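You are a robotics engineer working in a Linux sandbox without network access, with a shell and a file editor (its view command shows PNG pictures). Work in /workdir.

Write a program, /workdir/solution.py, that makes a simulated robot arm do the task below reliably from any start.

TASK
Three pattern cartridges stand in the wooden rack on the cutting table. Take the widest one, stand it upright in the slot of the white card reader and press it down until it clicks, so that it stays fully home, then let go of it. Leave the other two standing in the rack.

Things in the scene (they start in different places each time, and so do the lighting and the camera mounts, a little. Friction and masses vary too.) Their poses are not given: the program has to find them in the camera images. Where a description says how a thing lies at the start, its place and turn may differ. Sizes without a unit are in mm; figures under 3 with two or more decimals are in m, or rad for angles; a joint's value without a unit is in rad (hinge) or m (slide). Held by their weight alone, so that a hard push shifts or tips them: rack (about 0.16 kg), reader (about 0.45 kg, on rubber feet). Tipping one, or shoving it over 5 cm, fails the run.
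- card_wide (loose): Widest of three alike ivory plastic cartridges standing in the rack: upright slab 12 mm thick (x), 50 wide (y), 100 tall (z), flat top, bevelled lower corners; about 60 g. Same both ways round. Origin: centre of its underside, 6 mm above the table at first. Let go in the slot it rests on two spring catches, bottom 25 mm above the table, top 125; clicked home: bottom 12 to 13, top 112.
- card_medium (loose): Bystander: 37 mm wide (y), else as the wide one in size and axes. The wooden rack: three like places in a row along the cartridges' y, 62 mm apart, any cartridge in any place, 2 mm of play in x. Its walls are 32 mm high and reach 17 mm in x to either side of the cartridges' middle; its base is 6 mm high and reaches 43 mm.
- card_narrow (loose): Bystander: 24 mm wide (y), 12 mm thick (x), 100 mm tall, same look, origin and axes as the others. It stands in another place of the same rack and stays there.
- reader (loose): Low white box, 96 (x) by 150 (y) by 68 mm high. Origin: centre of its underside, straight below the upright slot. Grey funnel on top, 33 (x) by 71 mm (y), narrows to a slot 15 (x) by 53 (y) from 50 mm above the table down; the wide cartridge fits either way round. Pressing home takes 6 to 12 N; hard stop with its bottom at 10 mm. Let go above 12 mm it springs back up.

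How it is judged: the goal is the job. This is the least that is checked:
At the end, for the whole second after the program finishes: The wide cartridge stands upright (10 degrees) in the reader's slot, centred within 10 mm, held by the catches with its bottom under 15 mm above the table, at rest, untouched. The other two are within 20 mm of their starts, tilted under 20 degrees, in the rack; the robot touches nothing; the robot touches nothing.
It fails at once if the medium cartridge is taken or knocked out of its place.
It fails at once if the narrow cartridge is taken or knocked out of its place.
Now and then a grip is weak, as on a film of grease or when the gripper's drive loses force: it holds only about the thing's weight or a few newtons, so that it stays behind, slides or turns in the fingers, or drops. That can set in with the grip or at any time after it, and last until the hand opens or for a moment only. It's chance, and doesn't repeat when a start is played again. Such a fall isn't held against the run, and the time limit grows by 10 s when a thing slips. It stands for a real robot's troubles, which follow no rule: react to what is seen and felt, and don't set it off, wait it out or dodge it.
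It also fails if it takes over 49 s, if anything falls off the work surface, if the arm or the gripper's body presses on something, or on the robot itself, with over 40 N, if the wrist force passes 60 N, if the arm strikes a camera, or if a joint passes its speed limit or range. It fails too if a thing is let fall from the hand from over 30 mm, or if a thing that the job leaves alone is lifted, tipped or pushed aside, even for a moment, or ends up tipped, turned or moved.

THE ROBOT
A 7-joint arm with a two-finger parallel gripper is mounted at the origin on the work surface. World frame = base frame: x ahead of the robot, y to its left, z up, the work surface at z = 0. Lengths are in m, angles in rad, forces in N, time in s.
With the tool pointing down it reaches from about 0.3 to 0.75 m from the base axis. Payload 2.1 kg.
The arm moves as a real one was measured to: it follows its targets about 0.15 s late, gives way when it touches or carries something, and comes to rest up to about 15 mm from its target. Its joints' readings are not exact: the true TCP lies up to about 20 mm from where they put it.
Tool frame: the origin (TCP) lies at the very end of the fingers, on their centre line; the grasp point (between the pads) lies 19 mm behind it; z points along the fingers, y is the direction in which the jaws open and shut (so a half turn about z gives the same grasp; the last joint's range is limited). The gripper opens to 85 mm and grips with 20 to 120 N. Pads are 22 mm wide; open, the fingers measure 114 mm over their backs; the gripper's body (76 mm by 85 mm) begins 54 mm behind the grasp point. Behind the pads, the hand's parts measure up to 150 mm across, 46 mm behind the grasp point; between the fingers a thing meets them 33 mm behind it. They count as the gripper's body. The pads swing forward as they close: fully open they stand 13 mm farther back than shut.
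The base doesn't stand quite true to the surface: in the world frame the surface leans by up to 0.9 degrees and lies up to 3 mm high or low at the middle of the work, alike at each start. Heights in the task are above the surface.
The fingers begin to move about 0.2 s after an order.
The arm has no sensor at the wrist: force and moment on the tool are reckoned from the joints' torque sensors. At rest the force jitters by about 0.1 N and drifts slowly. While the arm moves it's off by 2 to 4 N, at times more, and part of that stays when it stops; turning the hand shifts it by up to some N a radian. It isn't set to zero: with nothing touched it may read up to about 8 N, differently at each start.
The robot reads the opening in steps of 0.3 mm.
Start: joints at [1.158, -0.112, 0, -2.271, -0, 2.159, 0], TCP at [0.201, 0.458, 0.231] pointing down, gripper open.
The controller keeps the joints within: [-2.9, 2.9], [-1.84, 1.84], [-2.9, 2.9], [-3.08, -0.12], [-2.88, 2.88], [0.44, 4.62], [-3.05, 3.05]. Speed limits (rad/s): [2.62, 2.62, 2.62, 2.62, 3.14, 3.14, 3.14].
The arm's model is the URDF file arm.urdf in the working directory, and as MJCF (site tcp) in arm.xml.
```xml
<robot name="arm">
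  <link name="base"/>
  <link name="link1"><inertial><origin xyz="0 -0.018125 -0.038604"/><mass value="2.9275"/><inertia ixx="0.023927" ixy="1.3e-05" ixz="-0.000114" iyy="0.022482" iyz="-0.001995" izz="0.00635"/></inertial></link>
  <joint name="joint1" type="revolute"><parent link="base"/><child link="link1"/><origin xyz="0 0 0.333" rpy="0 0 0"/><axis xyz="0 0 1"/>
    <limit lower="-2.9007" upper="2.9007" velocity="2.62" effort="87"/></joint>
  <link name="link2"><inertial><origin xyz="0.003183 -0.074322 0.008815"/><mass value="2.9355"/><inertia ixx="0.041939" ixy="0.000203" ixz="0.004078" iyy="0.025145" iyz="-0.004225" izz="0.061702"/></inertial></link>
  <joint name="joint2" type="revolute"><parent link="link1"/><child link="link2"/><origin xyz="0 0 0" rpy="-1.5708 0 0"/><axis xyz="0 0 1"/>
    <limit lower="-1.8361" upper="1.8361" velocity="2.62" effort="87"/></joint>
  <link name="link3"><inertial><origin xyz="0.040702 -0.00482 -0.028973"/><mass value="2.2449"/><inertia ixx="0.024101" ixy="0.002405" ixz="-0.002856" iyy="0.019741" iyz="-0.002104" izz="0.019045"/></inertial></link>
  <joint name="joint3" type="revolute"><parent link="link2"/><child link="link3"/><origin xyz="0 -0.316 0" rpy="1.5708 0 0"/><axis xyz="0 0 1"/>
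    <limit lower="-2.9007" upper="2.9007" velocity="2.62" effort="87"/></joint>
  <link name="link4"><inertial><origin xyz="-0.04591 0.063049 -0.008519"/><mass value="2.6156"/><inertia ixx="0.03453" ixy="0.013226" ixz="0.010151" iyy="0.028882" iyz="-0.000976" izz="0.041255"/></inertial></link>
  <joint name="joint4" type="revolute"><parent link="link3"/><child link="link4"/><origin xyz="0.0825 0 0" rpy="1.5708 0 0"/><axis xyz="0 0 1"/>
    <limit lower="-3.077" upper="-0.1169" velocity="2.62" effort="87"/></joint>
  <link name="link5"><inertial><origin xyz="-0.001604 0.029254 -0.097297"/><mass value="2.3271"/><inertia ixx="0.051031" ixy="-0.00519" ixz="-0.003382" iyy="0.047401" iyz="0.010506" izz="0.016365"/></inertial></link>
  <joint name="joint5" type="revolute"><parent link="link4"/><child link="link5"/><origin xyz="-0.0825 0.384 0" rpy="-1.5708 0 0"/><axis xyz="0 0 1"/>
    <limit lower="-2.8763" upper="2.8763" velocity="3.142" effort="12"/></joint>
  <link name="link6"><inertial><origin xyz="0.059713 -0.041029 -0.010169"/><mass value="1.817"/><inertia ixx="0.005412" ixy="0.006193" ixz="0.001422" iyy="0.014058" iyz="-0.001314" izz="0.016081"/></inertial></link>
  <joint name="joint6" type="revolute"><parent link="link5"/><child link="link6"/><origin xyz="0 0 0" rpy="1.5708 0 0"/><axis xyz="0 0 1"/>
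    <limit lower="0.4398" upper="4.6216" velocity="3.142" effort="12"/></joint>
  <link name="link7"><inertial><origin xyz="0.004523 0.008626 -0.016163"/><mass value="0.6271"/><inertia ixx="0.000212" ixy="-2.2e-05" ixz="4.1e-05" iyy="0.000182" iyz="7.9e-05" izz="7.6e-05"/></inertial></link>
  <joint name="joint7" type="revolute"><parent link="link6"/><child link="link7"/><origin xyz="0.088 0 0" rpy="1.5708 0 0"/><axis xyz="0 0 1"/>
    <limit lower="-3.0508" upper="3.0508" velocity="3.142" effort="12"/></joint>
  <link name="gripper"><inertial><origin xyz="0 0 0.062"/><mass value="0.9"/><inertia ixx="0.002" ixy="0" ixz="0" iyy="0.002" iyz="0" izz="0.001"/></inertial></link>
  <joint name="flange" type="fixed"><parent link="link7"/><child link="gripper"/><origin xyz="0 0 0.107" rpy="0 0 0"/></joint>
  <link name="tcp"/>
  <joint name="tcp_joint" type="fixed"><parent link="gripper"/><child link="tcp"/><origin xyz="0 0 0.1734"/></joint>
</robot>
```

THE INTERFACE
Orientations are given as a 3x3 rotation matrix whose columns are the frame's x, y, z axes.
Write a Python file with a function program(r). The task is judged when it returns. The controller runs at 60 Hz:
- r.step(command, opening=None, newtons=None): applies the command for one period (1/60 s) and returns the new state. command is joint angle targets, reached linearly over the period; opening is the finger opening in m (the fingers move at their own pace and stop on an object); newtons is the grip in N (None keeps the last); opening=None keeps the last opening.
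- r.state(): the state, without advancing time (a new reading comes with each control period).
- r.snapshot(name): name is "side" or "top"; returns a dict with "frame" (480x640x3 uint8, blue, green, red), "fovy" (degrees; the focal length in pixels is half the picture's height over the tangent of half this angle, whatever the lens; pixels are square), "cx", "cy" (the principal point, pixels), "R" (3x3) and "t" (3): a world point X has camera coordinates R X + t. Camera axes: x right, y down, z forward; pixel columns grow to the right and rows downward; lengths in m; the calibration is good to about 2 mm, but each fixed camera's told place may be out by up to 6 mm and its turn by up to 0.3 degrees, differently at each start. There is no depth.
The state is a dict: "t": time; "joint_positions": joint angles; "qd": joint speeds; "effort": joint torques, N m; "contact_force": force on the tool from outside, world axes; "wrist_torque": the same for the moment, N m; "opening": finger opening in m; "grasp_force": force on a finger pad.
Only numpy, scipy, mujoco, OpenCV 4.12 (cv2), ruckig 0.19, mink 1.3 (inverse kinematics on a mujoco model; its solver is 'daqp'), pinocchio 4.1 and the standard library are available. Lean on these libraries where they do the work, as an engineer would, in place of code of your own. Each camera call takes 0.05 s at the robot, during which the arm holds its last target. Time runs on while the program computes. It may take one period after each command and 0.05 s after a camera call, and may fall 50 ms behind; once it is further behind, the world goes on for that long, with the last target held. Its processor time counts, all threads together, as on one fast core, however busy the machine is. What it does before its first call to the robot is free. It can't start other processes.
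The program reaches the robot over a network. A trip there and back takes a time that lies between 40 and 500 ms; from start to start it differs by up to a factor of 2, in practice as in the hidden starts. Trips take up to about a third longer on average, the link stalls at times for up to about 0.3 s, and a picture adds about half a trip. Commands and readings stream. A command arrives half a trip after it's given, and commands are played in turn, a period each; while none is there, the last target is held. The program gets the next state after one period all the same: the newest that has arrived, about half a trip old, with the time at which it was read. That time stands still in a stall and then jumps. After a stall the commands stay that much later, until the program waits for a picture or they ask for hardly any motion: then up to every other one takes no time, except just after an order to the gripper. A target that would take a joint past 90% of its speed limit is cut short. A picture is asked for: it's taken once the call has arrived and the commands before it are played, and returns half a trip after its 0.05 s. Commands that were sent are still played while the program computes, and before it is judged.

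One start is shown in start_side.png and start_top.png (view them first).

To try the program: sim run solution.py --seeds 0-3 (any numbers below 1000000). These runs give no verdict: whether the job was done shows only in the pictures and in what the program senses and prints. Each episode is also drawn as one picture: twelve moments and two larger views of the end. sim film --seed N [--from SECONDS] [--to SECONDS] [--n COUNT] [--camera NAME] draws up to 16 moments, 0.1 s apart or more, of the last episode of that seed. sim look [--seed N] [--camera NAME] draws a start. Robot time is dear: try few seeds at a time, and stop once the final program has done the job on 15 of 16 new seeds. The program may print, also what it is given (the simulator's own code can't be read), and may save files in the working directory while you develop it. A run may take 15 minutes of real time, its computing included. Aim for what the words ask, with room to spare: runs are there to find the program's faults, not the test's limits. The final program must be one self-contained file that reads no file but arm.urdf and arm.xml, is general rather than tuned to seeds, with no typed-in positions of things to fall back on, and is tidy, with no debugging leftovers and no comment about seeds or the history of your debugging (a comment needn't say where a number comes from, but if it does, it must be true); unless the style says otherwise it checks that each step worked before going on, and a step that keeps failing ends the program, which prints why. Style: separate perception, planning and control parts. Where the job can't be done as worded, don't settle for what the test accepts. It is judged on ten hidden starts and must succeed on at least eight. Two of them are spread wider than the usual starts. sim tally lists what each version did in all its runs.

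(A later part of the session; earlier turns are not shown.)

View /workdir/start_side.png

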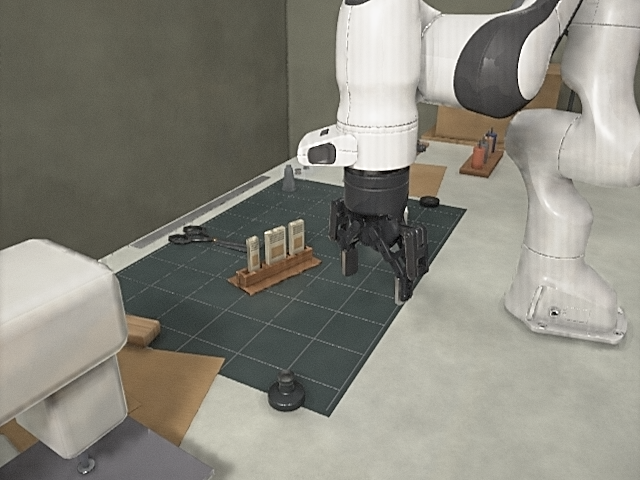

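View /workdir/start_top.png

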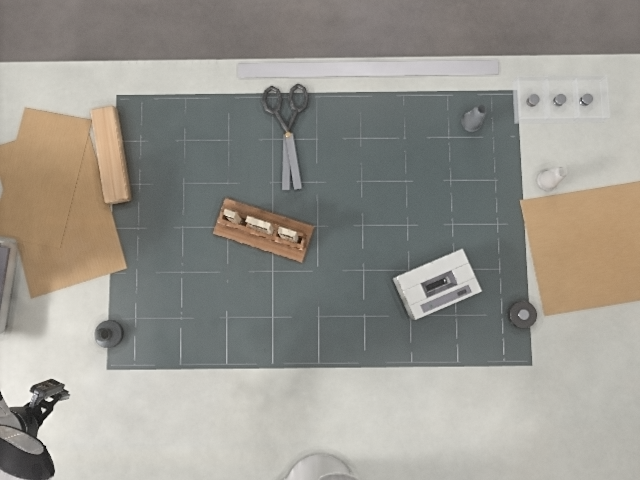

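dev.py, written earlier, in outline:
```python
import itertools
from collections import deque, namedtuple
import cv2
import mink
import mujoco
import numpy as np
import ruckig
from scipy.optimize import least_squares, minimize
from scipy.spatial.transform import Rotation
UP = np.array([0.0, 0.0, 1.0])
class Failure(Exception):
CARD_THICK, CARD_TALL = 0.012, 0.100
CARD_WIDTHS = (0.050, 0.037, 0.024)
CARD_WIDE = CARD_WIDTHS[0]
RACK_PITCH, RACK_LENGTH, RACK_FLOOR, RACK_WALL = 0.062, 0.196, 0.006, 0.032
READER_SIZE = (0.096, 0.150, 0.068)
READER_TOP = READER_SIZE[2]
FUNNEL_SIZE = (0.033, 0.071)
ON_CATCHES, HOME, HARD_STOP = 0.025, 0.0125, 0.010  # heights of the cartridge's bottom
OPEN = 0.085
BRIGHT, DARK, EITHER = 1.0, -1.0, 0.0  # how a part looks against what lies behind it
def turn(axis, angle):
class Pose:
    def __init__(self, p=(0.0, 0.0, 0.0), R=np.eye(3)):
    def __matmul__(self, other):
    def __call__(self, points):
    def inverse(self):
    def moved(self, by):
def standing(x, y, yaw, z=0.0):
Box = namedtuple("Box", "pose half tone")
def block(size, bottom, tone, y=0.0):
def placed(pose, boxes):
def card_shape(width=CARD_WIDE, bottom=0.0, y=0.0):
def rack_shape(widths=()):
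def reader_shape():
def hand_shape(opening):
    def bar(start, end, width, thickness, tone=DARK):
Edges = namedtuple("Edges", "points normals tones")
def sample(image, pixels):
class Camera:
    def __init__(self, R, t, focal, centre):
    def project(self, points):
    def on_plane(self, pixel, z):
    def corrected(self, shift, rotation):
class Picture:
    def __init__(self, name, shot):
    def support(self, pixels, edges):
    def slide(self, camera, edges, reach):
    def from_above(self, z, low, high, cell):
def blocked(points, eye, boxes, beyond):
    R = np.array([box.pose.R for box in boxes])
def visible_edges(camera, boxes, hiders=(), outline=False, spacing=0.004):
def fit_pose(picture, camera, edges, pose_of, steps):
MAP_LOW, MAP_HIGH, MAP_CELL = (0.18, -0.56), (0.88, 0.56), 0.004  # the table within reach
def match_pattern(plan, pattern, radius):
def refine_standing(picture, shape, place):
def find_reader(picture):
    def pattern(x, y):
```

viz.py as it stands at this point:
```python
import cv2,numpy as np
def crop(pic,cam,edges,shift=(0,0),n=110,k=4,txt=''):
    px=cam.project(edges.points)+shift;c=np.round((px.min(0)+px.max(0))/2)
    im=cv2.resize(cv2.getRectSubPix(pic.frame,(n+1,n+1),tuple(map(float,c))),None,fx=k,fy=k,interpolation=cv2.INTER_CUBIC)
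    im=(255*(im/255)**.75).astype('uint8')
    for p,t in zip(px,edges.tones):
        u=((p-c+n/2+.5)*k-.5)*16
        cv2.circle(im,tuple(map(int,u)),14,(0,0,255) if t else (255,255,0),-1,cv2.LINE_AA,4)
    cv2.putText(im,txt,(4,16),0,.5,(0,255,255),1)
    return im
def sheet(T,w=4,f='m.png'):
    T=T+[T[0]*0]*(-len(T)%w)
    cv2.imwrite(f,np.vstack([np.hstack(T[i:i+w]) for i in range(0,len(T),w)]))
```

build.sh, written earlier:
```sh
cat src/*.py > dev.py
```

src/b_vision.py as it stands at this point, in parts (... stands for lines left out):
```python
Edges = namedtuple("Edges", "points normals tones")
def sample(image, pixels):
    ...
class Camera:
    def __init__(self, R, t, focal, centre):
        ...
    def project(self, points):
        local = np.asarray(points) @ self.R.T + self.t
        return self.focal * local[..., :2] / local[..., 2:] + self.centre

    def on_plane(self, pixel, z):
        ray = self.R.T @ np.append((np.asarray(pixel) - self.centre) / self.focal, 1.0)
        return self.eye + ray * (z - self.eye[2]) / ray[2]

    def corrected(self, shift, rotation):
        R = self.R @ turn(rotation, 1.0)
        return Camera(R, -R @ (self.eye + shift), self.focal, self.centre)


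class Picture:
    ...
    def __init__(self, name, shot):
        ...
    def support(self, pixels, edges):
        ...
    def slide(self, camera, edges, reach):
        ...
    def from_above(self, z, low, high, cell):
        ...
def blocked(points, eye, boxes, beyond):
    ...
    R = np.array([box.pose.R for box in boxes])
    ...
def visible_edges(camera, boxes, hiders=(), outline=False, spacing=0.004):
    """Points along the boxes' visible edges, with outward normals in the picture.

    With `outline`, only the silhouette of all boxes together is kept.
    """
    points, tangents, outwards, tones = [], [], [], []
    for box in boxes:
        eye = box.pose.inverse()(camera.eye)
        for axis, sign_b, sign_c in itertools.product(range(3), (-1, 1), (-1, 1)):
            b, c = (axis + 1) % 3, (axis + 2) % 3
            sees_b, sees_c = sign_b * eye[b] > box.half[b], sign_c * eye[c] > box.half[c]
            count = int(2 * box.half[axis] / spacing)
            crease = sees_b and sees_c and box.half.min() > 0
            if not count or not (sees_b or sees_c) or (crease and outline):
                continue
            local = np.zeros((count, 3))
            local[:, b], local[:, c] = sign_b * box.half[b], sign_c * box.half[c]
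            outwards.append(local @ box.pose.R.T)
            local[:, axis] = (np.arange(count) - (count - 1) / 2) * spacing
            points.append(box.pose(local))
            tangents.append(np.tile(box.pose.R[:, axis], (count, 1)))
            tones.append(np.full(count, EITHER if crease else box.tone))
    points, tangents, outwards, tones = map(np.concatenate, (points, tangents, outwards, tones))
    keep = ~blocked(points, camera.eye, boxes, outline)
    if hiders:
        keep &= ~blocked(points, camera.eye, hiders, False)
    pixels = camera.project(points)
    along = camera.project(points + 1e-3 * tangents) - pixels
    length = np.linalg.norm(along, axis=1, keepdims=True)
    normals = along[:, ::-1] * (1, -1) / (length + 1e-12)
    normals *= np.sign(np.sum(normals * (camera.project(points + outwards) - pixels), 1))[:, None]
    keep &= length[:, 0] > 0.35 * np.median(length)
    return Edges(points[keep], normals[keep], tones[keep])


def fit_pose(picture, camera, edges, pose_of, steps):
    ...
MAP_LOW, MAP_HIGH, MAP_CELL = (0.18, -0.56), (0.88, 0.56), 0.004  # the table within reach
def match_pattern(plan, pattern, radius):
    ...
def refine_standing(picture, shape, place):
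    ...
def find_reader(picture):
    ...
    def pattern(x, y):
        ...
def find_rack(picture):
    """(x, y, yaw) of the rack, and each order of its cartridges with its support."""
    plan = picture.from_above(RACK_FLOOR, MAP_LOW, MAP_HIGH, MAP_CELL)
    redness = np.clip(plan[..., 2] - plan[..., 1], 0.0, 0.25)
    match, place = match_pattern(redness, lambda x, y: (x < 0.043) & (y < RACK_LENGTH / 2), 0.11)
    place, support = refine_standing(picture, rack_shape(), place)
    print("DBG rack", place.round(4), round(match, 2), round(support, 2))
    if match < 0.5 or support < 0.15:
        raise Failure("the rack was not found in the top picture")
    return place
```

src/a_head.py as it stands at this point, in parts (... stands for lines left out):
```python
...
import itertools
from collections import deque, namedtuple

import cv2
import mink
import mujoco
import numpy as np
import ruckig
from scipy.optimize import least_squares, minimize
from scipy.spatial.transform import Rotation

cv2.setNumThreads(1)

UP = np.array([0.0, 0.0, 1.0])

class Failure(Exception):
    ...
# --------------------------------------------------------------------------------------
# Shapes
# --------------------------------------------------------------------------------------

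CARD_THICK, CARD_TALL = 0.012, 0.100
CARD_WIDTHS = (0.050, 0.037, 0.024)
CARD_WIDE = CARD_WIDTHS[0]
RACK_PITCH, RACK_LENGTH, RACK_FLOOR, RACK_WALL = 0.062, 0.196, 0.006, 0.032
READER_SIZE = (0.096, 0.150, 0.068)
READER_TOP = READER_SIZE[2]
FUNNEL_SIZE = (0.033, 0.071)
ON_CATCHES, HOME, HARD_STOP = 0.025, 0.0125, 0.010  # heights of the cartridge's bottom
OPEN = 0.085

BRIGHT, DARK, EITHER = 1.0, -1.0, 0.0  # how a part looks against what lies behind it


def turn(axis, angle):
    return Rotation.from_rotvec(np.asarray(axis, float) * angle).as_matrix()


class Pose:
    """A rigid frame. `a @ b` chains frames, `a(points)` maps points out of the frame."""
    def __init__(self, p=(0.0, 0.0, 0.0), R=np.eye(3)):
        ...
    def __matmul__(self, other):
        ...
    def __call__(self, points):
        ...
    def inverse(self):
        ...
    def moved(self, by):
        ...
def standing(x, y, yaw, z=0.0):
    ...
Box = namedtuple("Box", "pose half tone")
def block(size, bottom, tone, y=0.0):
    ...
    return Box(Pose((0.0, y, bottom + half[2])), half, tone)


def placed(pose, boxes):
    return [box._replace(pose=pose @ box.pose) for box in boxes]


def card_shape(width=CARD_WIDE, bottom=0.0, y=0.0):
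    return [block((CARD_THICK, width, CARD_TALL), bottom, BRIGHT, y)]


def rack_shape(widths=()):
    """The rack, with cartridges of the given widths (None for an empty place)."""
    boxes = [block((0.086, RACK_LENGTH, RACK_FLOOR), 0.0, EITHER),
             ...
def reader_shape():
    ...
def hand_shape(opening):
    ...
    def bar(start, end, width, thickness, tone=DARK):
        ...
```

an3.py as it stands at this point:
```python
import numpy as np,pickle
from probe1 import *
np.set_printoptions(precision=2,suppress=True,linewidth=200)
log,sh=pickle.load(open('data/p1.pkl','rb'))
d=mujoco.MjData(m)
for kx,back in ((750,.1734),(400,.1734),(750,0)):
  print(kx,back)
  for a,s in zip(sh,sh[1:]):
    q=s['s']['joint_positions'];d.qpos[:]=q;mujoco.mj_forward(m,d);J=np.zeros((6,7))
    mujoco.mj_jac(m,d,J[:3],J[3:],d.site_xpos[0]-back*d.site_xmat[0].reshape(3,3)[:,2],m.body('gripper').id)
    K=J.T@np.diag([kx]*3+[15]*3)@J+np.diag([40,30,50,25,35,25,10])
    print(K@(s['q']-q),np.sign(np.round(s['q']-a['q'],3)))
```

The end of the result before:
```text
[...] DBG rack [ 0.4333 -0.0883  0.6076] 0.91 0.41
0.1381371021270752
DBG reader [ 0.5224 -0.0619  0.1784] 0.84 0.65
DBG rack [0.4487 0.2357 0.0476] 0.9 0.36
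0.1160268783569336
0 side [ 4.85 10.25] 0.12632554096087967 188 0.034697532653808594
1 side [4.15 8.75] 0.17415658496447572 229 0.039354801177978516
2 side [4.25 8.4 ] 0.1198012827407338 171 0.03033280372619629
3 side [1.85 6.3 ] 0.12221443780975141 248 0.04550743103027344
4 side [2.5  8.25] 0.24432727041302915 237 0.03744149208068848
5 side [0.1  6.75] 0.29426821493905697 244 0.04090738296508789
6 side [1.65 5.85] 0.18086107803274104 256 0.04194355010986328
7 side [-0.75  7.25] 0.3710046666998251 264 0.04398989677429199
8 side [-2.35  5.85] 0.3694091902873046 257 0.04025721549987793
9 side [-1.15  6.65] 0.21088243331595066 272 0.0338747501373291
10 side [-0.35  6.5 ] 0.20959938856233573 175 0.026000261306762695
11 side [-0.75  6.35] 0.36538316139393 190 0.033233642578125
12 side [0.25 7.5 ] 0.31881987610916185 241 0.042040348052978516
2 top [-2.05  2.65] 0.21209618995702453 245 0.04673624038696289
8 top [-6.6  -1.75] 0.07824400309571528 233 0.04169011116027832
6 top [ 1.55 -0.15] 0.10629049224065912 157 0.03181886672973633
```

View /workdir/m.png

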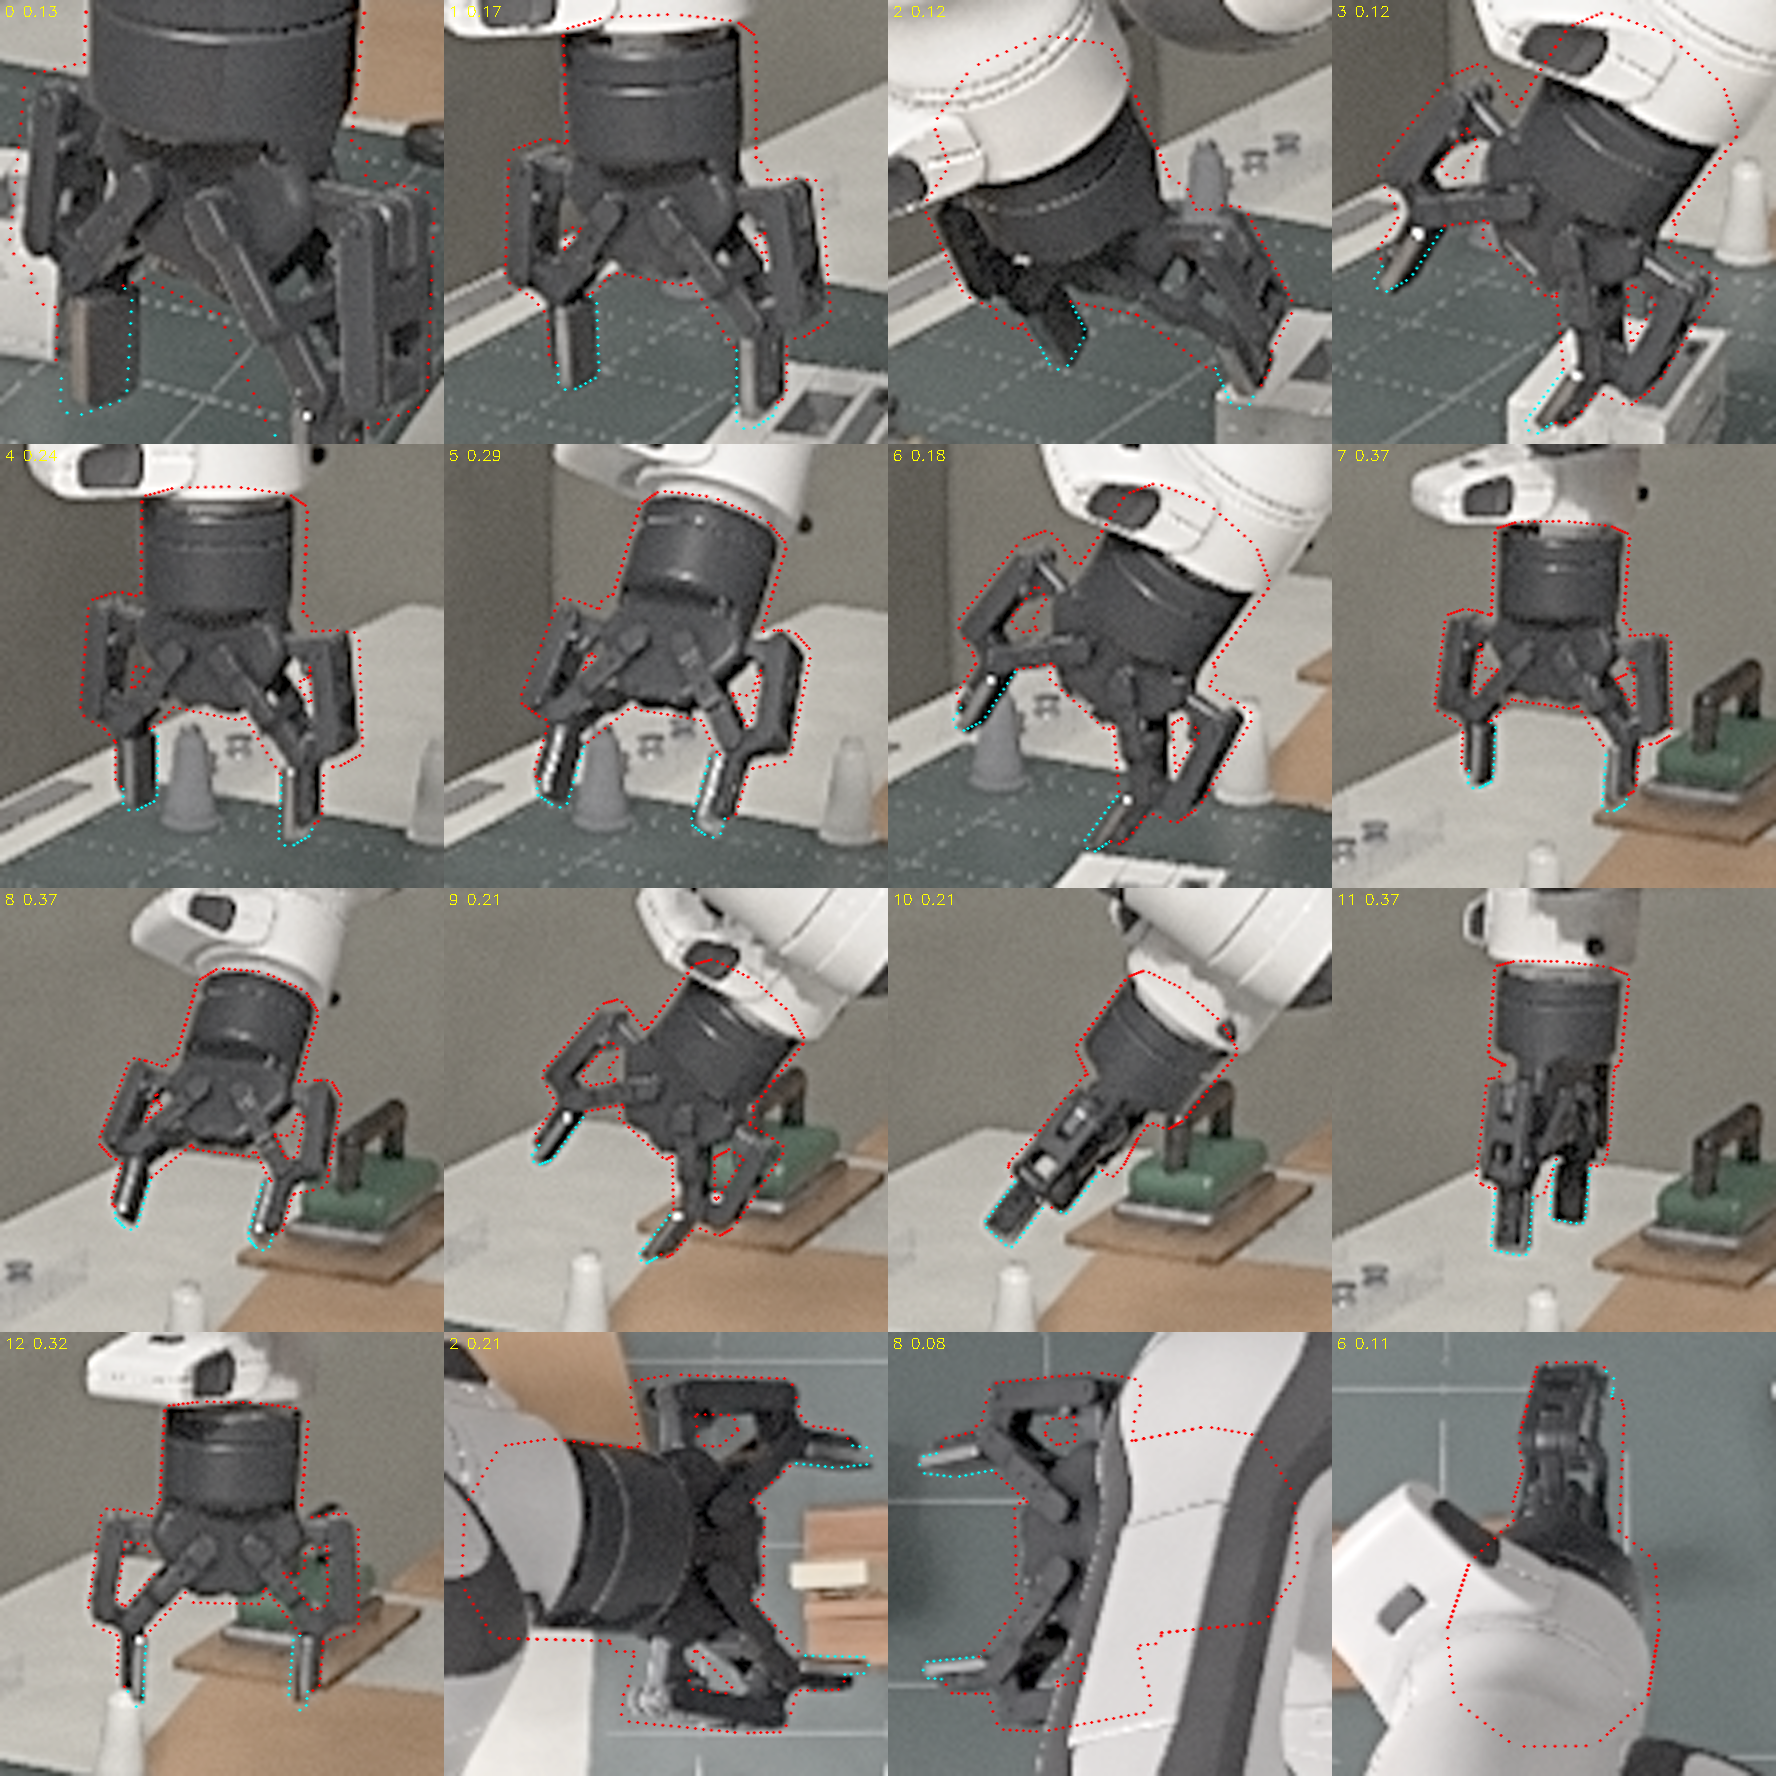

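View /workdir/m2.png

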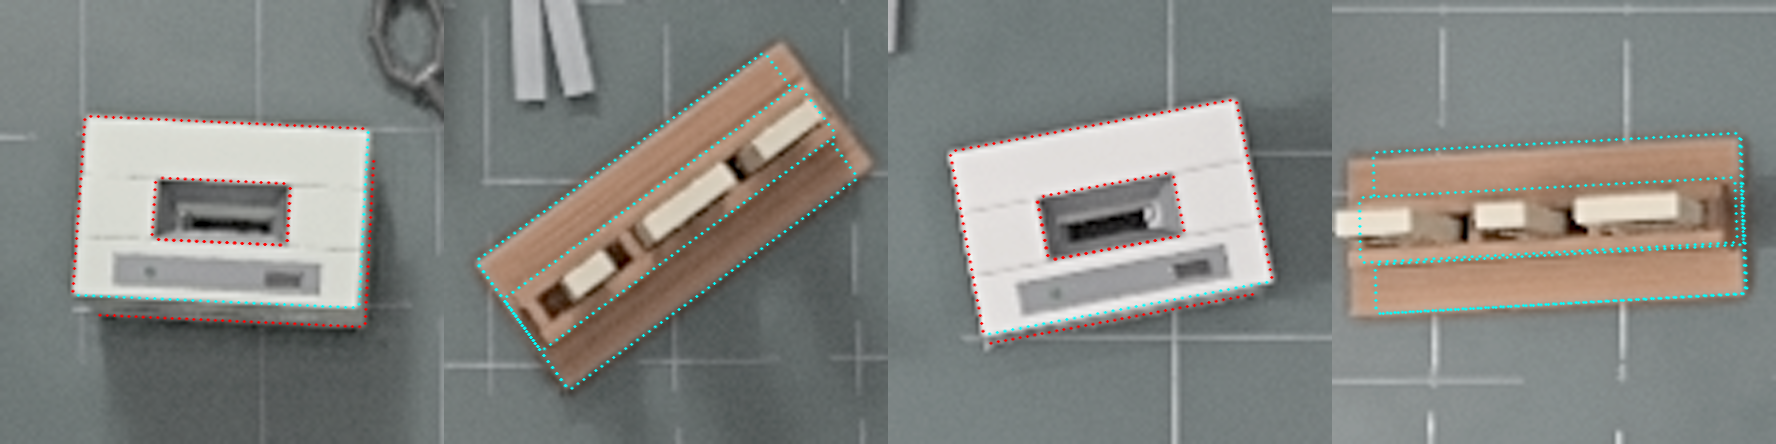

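```bash
cd /workdir; python - <<'E'
s=open('src/b_vision.py').read()
s=s.replace("    for box in boxes:\n        eye =","    for box in (box for box in boxes if box.tone is not None):\n        eye =")
open('src/b_vision.py','w').write(s)
s=open('src/a_head.py').read()
s=s.replace("0.062, 0.196,","0.062, 0.208,")
open('src/a_head.py','w').write(s)
E
sh build.sh; cat > t2.py <<'E'
from dev import *
from viz import *
import pickle,time,probe1
log,sh=pickle.load(open('data/p1.pkl','rb'))
D=dict(padw=22,padt=7,bw=15,bt=6,bl=34,lw=37,lt=9,le=3,hw=24,ht=9,cw=24,ct=10,c0=4,c1=4,kw=18,kt=10,kl=32,ka=106,b1w=34,b1t=78,b1z=94,b2w=28,b2t=36,b2z=74,wd=70,wz=122,hy=18,hz=6.5)
def hs(opening,D):
    globals().update({k:v/1000 for k,v in D.items()})
    def bar(start, end, width, thickness, tone=DARK):
        start, end = np.array([0.0, *start]), np.array([0.0, *end])
        along = end - start
        return Box(Pose((start + end) / 2, turn((1, 0, 0), np.arctan2(-along[1], along[2]))),
                   np.array([width, thickness, np.linalg.norm(along)]) / 2, tone)
    pivot, link = np.array([0.0132, -0.1017]), 0.0575
    swing = np.arcsin((opening / 2 + 0.0075 - pivot[0]) / link)
    knuckle = pivot + link * np.array([np.sin(swing), np.cos(swing)])
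    heel = knuckle + (hy, -hz)
    crank = np.array([0.0306, -0.1077])
    elbow = crank + kl * np.array([np.sin(swing + ka*10), np.cos(swing + ka*10)])
    finger = [bar(knuckle + (-0.004, 0.007), knuckle + (-0.004, 0.0445), padw, padt, EITHER),
              bar(knuckle + (0.003, 0.0), knuckle + (0.003, bl), bw, bt),
              bar(pivot, knuckle + le/link * (knuckle - pivot), lw, lt),
              bar(knuckle, heel, hw, ht),
              bar(elbow - (0.0, c0), heel + (0.0, c1), cw, ct),
              bar(crank, elbow, kw, kt)]
    body = [bar((0.0, -wz), (0.0, -b1z), b1w, b1t),
            bar((0.0, -b1z), (0.0, -b2z), b2w, b2t)]
    wrist = [box for angle in np.arange(4) * np.pi / 4 for box in placed(
        standing(0.0, 0.0, angle), [bar((0.0, -0.175), (0.0, -wz), wd*.414, wd),bar((0.0, -0.30), (0.0, -.17), .09*.414, .09,None)])]
    return finger + placed(standing(0.0, 0.0, np.pi), finger) + body + wrist
V=[]
for k,n in [(k,'side') for k in range(13)]+[(2,'top'),(8,'top')]:
    s=sh[k];V.append([k,Picture(n,s[n]),s['s']['joint_positions'],np.zeros(2)])
dq=np.zeros(7)
def E(v,shape,sp=.004): return visible_edges(v[1].camera,placed(Pose(*probe1.fk(v[2]+dq)),shape),outline=True,spacing=sp)
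def total(D):
    shape=hs(.0854,D);t=0
    for v in V:
        e=E(v,shape,.002);t+=v[1].support((v[1].camera.project(e.points)+v[3])[None],e)[0]
    return t/len(V)
for it in range(4):
    shape=hs(.0854,D);obs=[]
    for v in V:
        v[3],sc=v[1].slide(v[1].camera,E(v,shape),14);obs.append(v[1].camera.project(Pose(*probe1.fk(v[2]+dq))((0,0,-.07)))+v[3])
    def res(x):
        r=[]
        for v,o in zip(V,obs):
            c=x[7:13] if v[1].name=='top' else x[13:19]
            r+=list((v[1].camera.corrected(c[:3]*.003,c[3:]*.0025).project(Pose(*probe1.fk(v[2]+x[:7]*.01))((0,0,-.07)))-o)/.4)
        return np.r_[r,x]
    x=least_squares(res,np.zeros(19)).x;print(x.round(2));print((res(x)[:-19]*.4).round(1));dq=x[:7]*.01
    for v in V: v[3],sc=v[1].slide(v[1].camera,E(v,shape),14)
    best=total(D)
    if it==3:break
    for k in D:
        if k in('padw','padt'):continue
        for sg in (1,-1):
            for _ in range(3):
                D2=dict(D);D2[k]+=sg*(2 if it==0 else 1);t=total(D2)
                if t>best+3e-4 and D2[k]>-3:best,D=t,D2
                else:break
    print(best,D)
sheet([crop(v[1],v[1].camera,E(v,shape),v[3]) for v in V])
E
time python t2.py
```

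View /workdir/m.png

```text
[ 0.46  0.2   0.42 -0.82  1.51 -1.37  0.   -1.01 -0.4  -0.06  0.37 -0.78
 -0.42 -0.13  0.53  0.83  1.14  1.82  0.51]
[-0.1  0.6  0.1 -0.9 -0.3  0.1  0.4  0.1  0.  -0.6  0.1  0.  -0.2  0.2
 -0.2 -0.4  0.3 -0.3  0.1 -0.4 -0.4  1.3  0.1  0.7 -0.  -0.7  0.   0.1
  0.  -0. ]
0.3612744148842121 {'padw': 22, 'padt': 7, 'bw': 17, 'bt': 4, 'bl': 36, 'lw': 33, 'lt': 11, 'le': 5, 'hw': 20, 'ht': 9, 'cw': 24, 'ct': 10, 'c0': 2, 'c1': 4, 'kw': 18, 'kt': 10, 'kl': 32, 'ka': 100, 'b1w': 34, 'b1t': 72, 'b1z': 96, 'b2w': 26, 'b2t': 36, 'b2z': 76, 'wd': 70, 'wz': 124, 'hy': 18, 'hz': 6.5}
[ 0.23  0.35  0.66 -0.73  1.58 -1.23  0.   -0.94 -0.43 -0.49  0.42 -0.76
 -0.4  -0.15  1.04  0.8   1.19  1.73  0.44]
[ 0.1  0.4  0.1 -0.2 -0.3 -0.2 -0.1  0.6 -0.2 -0.8  0.4 -0.2  0.1 -0.2
 -0.1 -0.5  0.3 -0.2  0.1 -0.2 -0.2  1.   0.1  0.7 -0.2 -0.5  0.1  0.1
 -0.1 -0. ]
0.3722209947168241 {'padw': 22, 'padt': 7, 'bw': 17, 'bt': 4, 'bl': 36, 'lw': 30, 'lt': 11, 'le': 6, 'hw': 20, 'ht': 9, 'cw': 25, 'ct': 10, 'c0': 3, 'c1': 4, 'kw': 18, 'kt': 11, 'kl': 32, 'ka': 99, 'b1w': 34, 'b1t': 71, 'b1z': 96, 'b2w': 26, 'b2t': 37, 'b2z': 76, 'wd': 70, 'wz': 124, 'hy': 18, 'hz': 6.5}
[ 0.15  0.38  0.68 -0.77  1.67 -1.22 -0.   -0.95 -0.45 -0.63  0.43 -0.77
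 -0.3  -0.23  0.94  0.98  0.92  1.54  0.38]
[ 0.1  0.3 -0.1 -0.1 -0.3 -0.2 -0.1  0.5 -0.1 -0.7  0.4 -0.1  0.  -0.3
 -0.  -0.4  0.3 -0.1  0.1 -0.2 -0.1  1.   0.1  0.6 -0.2 -0.4  0.1  0.1
 -0.1 -0. ]
0.37668513228495104 {'padw': 22, 'padt': 7, 'bw': 17, 'bt': 5, 'bl': 37, 'lw': 30, 'lt': 11, 'le': 6, 'hw': 20, 'ht': 9, 'cw': 25, 'ct': 10, 'c0': 3, 'c1': 4, 'kw': 18, 'kt': 11, 'kl': 32, 'ka': 99, 'b1w': 31, 'b1t': 71, 'b1z': 96, 'b2w': 26, 'b2t': 37, 'b2z': 76, 'wd': 70, 'wz': 124, 'hy': 18, 'hz': 6.5}
[ 0.17  0.37  0.66 -0.72  1.7  -1.26 -0.   -0.92 -0.41 -0.68  0.4  -0.75
 -0.3  -0.23  1.03  1.04  0.94  1.59  0.39]
[ 0.1  0.3 -0.1 -0.2 -0.3 -0.2  0.   0.5 -0.1 -0.6  0.3 -0.1 -0.  -0.2
 -0.1 -0.5  0.3 -0.1  0.1 -0.2 -0.2  1.1  0.1  0.5 -0.1 -0.4  0.1  0.1
 -0.1 -0. ]

real	0m32.310s
user	0m32.566s
sys	0m0.208s
```

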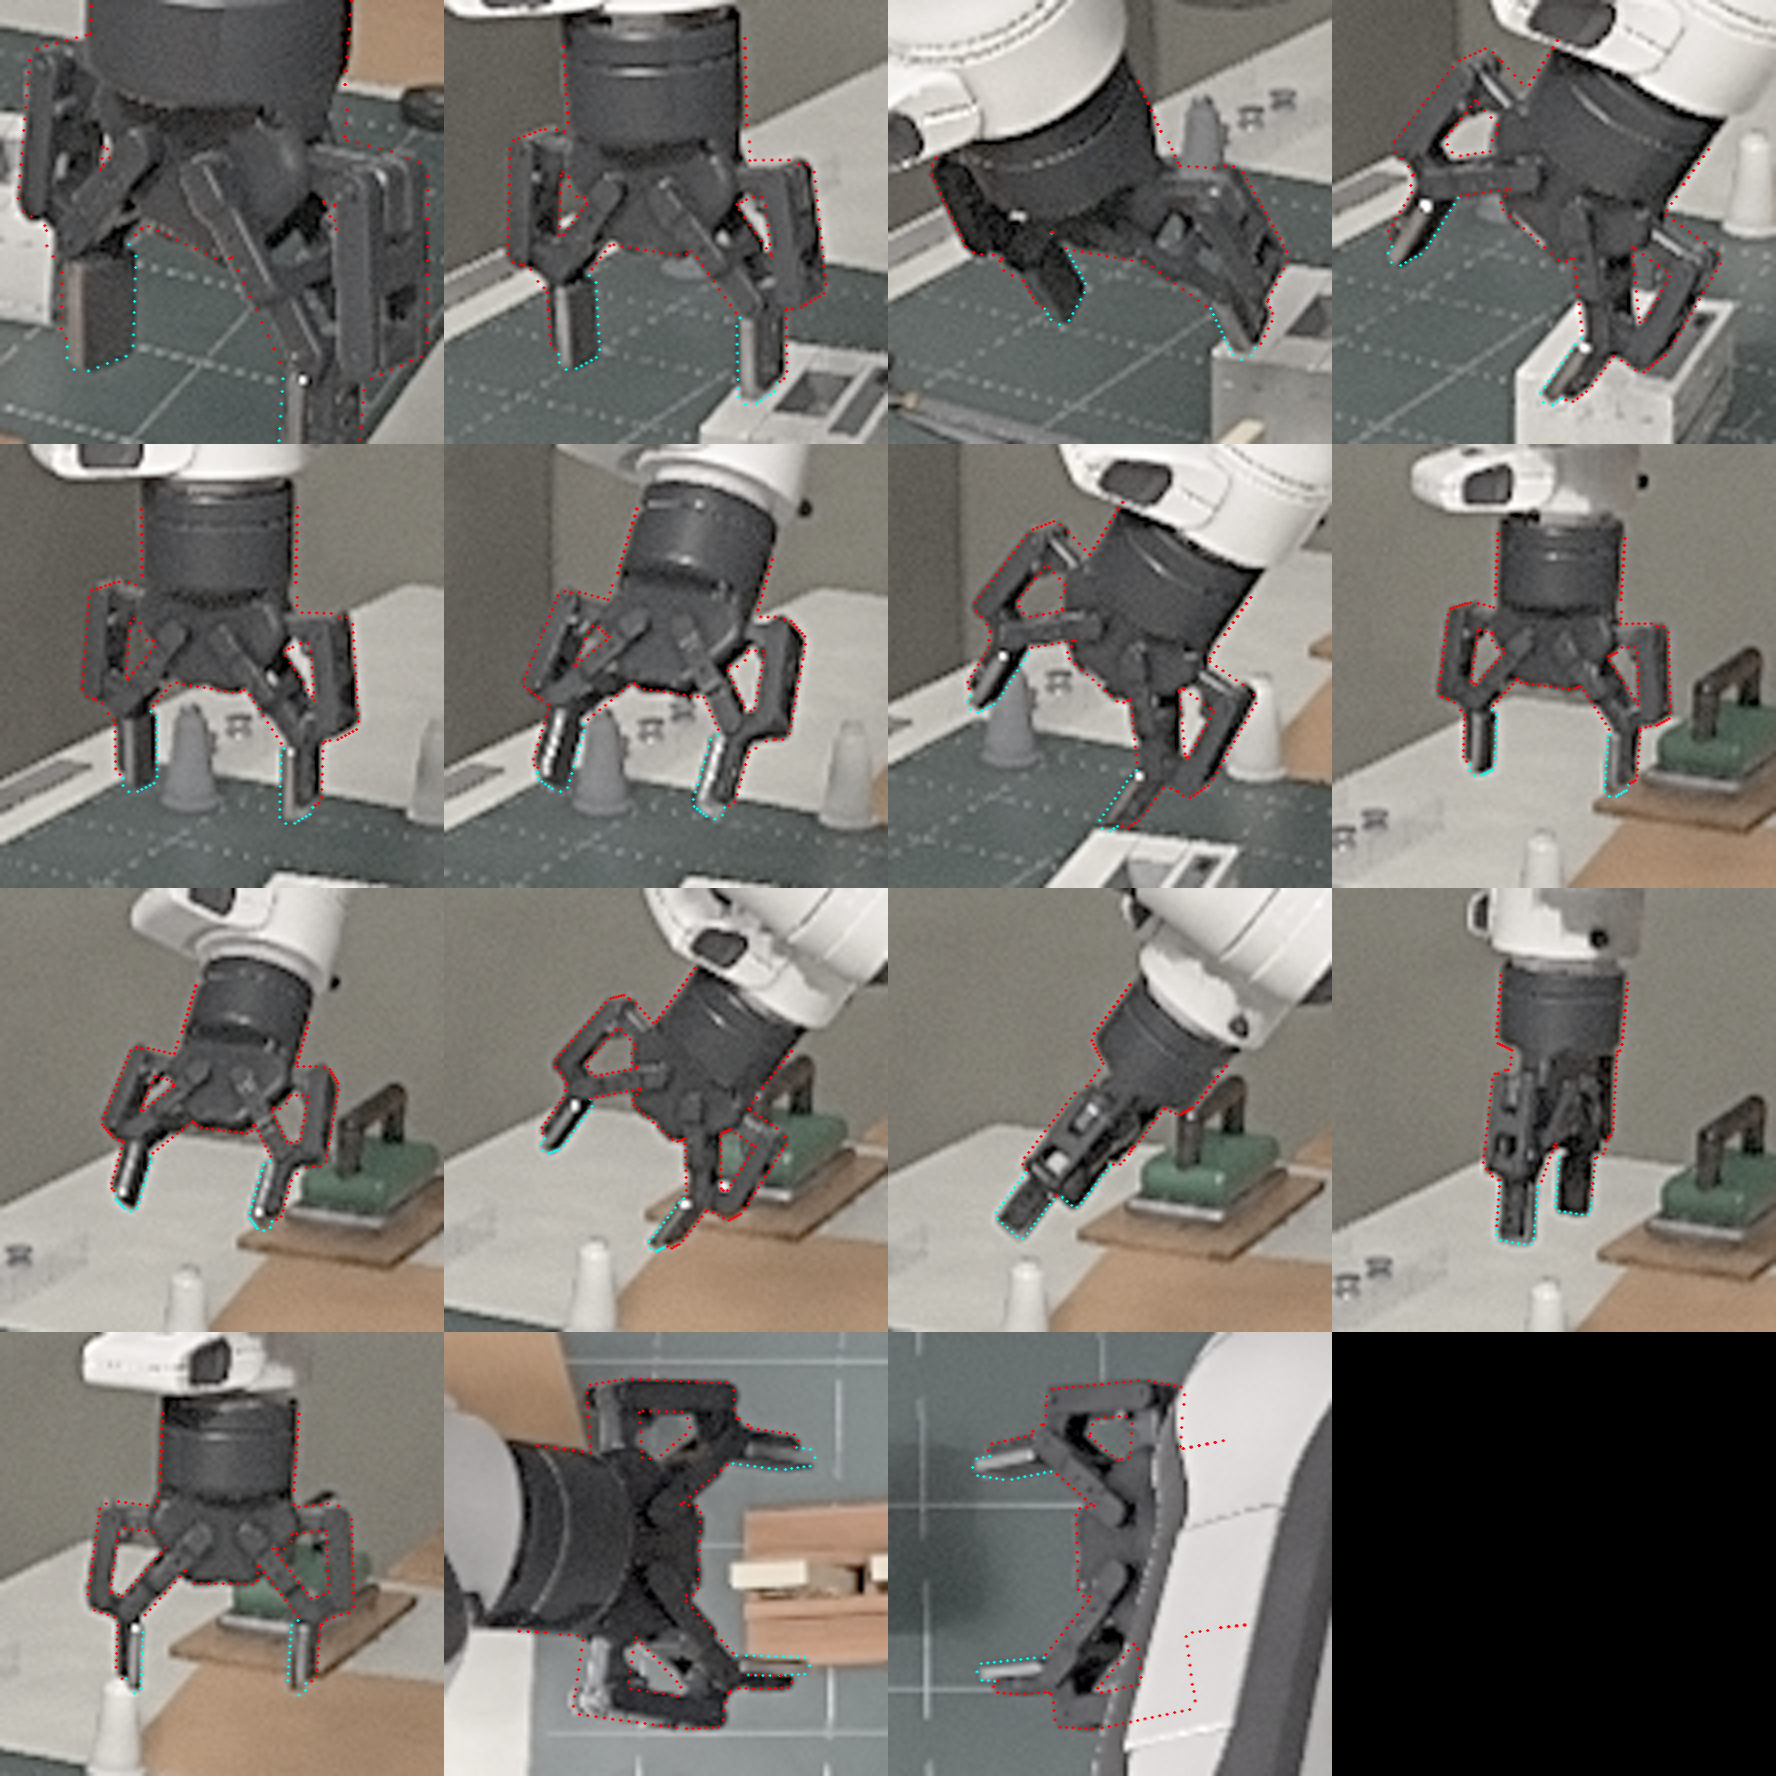

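```bash
cd /workdir; python - <<'E'
s=open('src/a_head.py').read()
i=s.index("    elbow = crank")
s=s[:i]+'''    elbow = crank + 0.032 * np.array([np.sin(swing + 0.99), np.cos(swing + 0.99)])
    finger = [bar(knuckle + (-0.004, 0.007), knuckle + (-0.004, 0.0445), 0.022, 0.007, EITHER),
              bar(knuckle + (0.003, 0.0), knuckle + (0.003, 0.037), 0.017, 0.005),
              bar(pivot, knuckle + 0.1 * (knuckle - pivot), 0.030, 0.011),
              bar(knuckle, heel, 0.020, 0.009),
              bar(elbow - (0.0, 0.003), heel + (0.0, 0.004), 0.025, 0.010),
              bar(crank, elbow, 0.018, 0.011)]
    body = [bar((0.0, -0.124), (0.0, -0.096), 0.031, 0.071),
            bar((0.0, -0.096), (0.0, -0.076), 0.026, 0.037)]
    slats = [bar((0.0, -0.175), (0.0, -0.124), 0.029, 0.070),
             bar((0.0, -0.300), (0.0, -0.170), 0.037, 0.090, UNSEEN)]
    wrist = [box for angle in np.arange(4) * np.pi / 4
             for box in placed(standing(0.0, 0.0, angle), slats)]
    return finger + placed(standing(0.0, 0.0, np.pi), finger) + body + wrist

'''
s=s.replace("lies behind it\n","lies behind it\nUNSEEN = None  # a part that hides others but whose own edges are not looked for\n")
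s=s.replace("def card_shape(width=CARD_WIDE, bottom=0.0, y=0.0):\n    return [block((CARD_THICK, width, CARD_TALL), bottom, BRIGHT, y)]",
"def card_shape(width=CARD_WIDE, bottom=0.0, y=0.0, tone=BRIGHT):\n    return [block((CARD_THICK, width, CARD_TALL), bottom, tone, y)]")
s=s.replace("from scipy.optimize","from scipy.interpolate import CubicSpline\nfrom scipy.optimize")
open('src/a_head.py','w').write(s)
s=open('src/b_vision.py').read()
s=s.replace("box.tone is not None","box.tone is not UNSEEN")
s=s.replace("(x, y, yaw) of the rack, and each order of its cartridges with its support.","(x, y, yaw) of the brown rack, from the top picture.")
s+='''

def rank_orders(picture, rack):
    """Every order of the cartridges in the rack as (support, widths, place), best first."""
    ranking = []
    for widths in itertools.permutations(CARD_WIDTHS):
        boxes = placed(standing(*rack), rack_shape(widths))
        tops = [box._replace(pose=box.pose.moved(UP * CARD_TALL / 2), half=box.half * (1, 1, 0))
                for box in boxes[2:]]
        edges = visible_edges(picture.camera, tops, spacing=0.002)
        ends = np.abs(edges.normals @ picture.camera.direction(boxes[0].pose, 1)) > 0.7
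        shift, support = picture.slide(picture.camera, edges, 3)
        pixels = picture.camera.project(edges.points[ends]) + shift
        support += picture.support(pixels[None], Edges(*(part[ends] for part in edges)))[0]
        middle = np.array([*rack[:2], RACK_FLOOR + CARD_TALL])
        seen = picture.camera.on_plane(picture.camera.project(middle) + shift, middle[2])
        ranking.append((support / 2, widths, np.array([*seen[:2], rack[2]])))
    return sorted(ranking, key=lambda entry: -entry[0])
'''
s=s.replace("    def corrected(",'''    def direction(self, pose, axis):
        """The unit direction in the picture of one of a frame's axes."""
        along = self.project(pose.p + 0.01 * pose.R[:, axis]) - self.project(pose.p)
        return along / np.linalg.norm(along)

    def pixels_per_metre(self, point):
        return self.focal / np.linalg.norm(point - self.eye)

    def corrected(''')
open('src/b_vision.py','w').write(s)
E
sh build.sh; cat > t3.py <<'E'
from dev import *
from viz import *
import pickle,time,glob,dev
dev.print=lambda *a:None
base=pickle.load(open(f'data/p0_1.pkl','rb'))['top'];T=[]
for f in [f'looks/top_{i}.png' for i in range(16)]+['start_top.png']:
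    p=Picture('top',dict(base,frame=cv2.imread(f)));t=time.time()
    a=find_reader(p);b=find_rack(p);r=rank_orders(p,b)
    print(f,a.round(3),b.round(3),((r[0][2]-b)*1e3).round(1),[(round(float(x[0]),2),x[1].index(.05)) for x in r],round(time.time()-t,2))
    T+=[crop(p,p.camera,visible_edges(p.camera,placed(standing(*r[0][2]),rack_shape(r[0][1]))),k=3)]
sheet(T,6)
E
python t3.py
```

View /workdir/m.png

```text
looks/top_0.png [ 0.522 -0.062  0.178] [0.448 0.242 0.05 ] [-1.2  0.8  0. ] [(0.49, 0), (0.25, 0), (0.25, 1), (0.25, 2), (0.2, 2), (0.16, 1)] 0.15
looks/top_1.png [ 0.597  0.107 -0.055] [ 0.443 -0.108  0.621] [0.3 2.6 0. ] [(0.53, 1), (0.27, 0), (0.27, 2), (0.21, 1), (0.19, 0), (0.12, 2)] 0.13
looks/top_2.png [ 0.532 -0.051 -0.377] [0.512 0.253 0.065] [ 0.7 -2.3  0. ] [(0.43, 0), (0.22, 1), (0.18, 0), (0.17, 1), (0.17, 2), (0.12, 2)] 0.15
looks/top_3.png [ 0.568  0.078 -0.304] [ 0.492 -0.209 -0.271] [-2.3  3.5  0. ] [(0.47, 1), (0.22, 1), (0.18, 2), (0.17, 0), (0.15, 2), (0.11, 0)] 0.16
looks/top_4.png [ 0.603 -0.306 -0.279] [ 0.676  0.232 -0.374] [-3.6 -0.1  0. ] [(0.37, 0), (0.28, 2), (0.26, 2), (0.25, 0), (0.17, 1), (0.13, 1)] 0.15
looks/top_5.png [ 0.54   0.281 -0.36 ] [ 0.59  -0.212  0.19 ] [-1.  1.  0.] [(0.26, 2), (0.16, 2), (0.14, 1), (0.13, 1), (0.09, 0), (0.07, 0)] 0.15
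looks/top_6.png [ 0.475 -0.12  -0.149] [ 0.471  0.228 -0.007] [-1.8  1.1  0. ] [(0.44, 0), (0.21, 1), (0.2, 2), (0.18, 0), (0.16, 1), (0.11, 2)] 0.16
looks/top_7.png [0.525 0.273 0.223] [ 0.528 -0.092 -0.204] [0.3 2.5 0. ] [(0.48, 1), (0.32, 2), (0.27, 0), (0.24, 1), (0.13, 2), (0.07, 0)] 0.16
looks/top_8.png [ 0.587 -0.161 -0.137] [0.514 0.139 0.067] [-1.7 -1.8  0. ] [(0.52, 0), (0.25, 1), (0.23, 0), (0.2, 1), (0.19, 2), (0.18, 2)] 0.15
looks/top_9.png [0.618 0.195 0.353] [ 0.591 -0.21  -0.128] [3.4 2.4 0. ] [(0.31, 0), (0.2, 1), (0.12, 0), (0.11, 1), (0.07, 2), (0.05, 2)] 0.15
looks/top_10.png [ 0.529 -0.282  0.232] [ 0.496  0.105 -0.034] [-5.5 -2.8  0. ] [(0.5, 0), (0.29, 2), (0.26, 0), (0.21, 2), (0.13, 1), (0.12, 1)] 0.16
looks/top_11.png [ 0.552 -0.276 -0.286] [ 0.422  0.254 -0.131] [-1.6  5.3  0. ] [(0.31, 2), (0.21, 2), (0.21, 0), (0.19, 0), (0.13, 1), (0.13, 1)] 0.16
looks/top_12.png [ 0.464  0.12  -0.319] [ 0.539 -0.172  0.075] [-1.2  0.5  0. ] [(0.33, 0), (0.19, 1), (0.16, 0), (0.12, 1), (0.08, 2), (0.03, 2)] 0.16
looks/top_13.png [ 0.511  0.178 -0.391] [ 0.617 -0.073 -0.096] [-5.1  3.3  0. ] [(0.42, 1), (0.27, 0), (0.18, 0), (0.18, 1), (0.17, 2), (0.1, 2)] 0.15
looks/top_14.png [0.473 0.1   0.145] [ 0.701 -0.092  0.371] [-4.2  0.4  0. ] [(0.36, 2), (0.19, 2), (0.17, 0), (0.14, 1), (0.12, 0), (0.09, 1)] 0.13
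looks/top_15.png [ 0.669 -0.185 -0.147] [ 0.669  0.245 -0.699] [ 0.5 -3.7  0. ] [(0.39, 0), (0.27, 0), (0.27, 1), (0.2, 2), (0.16, 1), (0.14, 2)] 0.15
start_top.png [ 0.435 -0.271  0.39 ] [ 0.557  0.09  -0.316] [0.  4.2 0. ] [(0.38, 1), (0.25, 1), (0.21, 0), (0.19, 2), (0.16, 2), (0.15, 0)] 0.14
```

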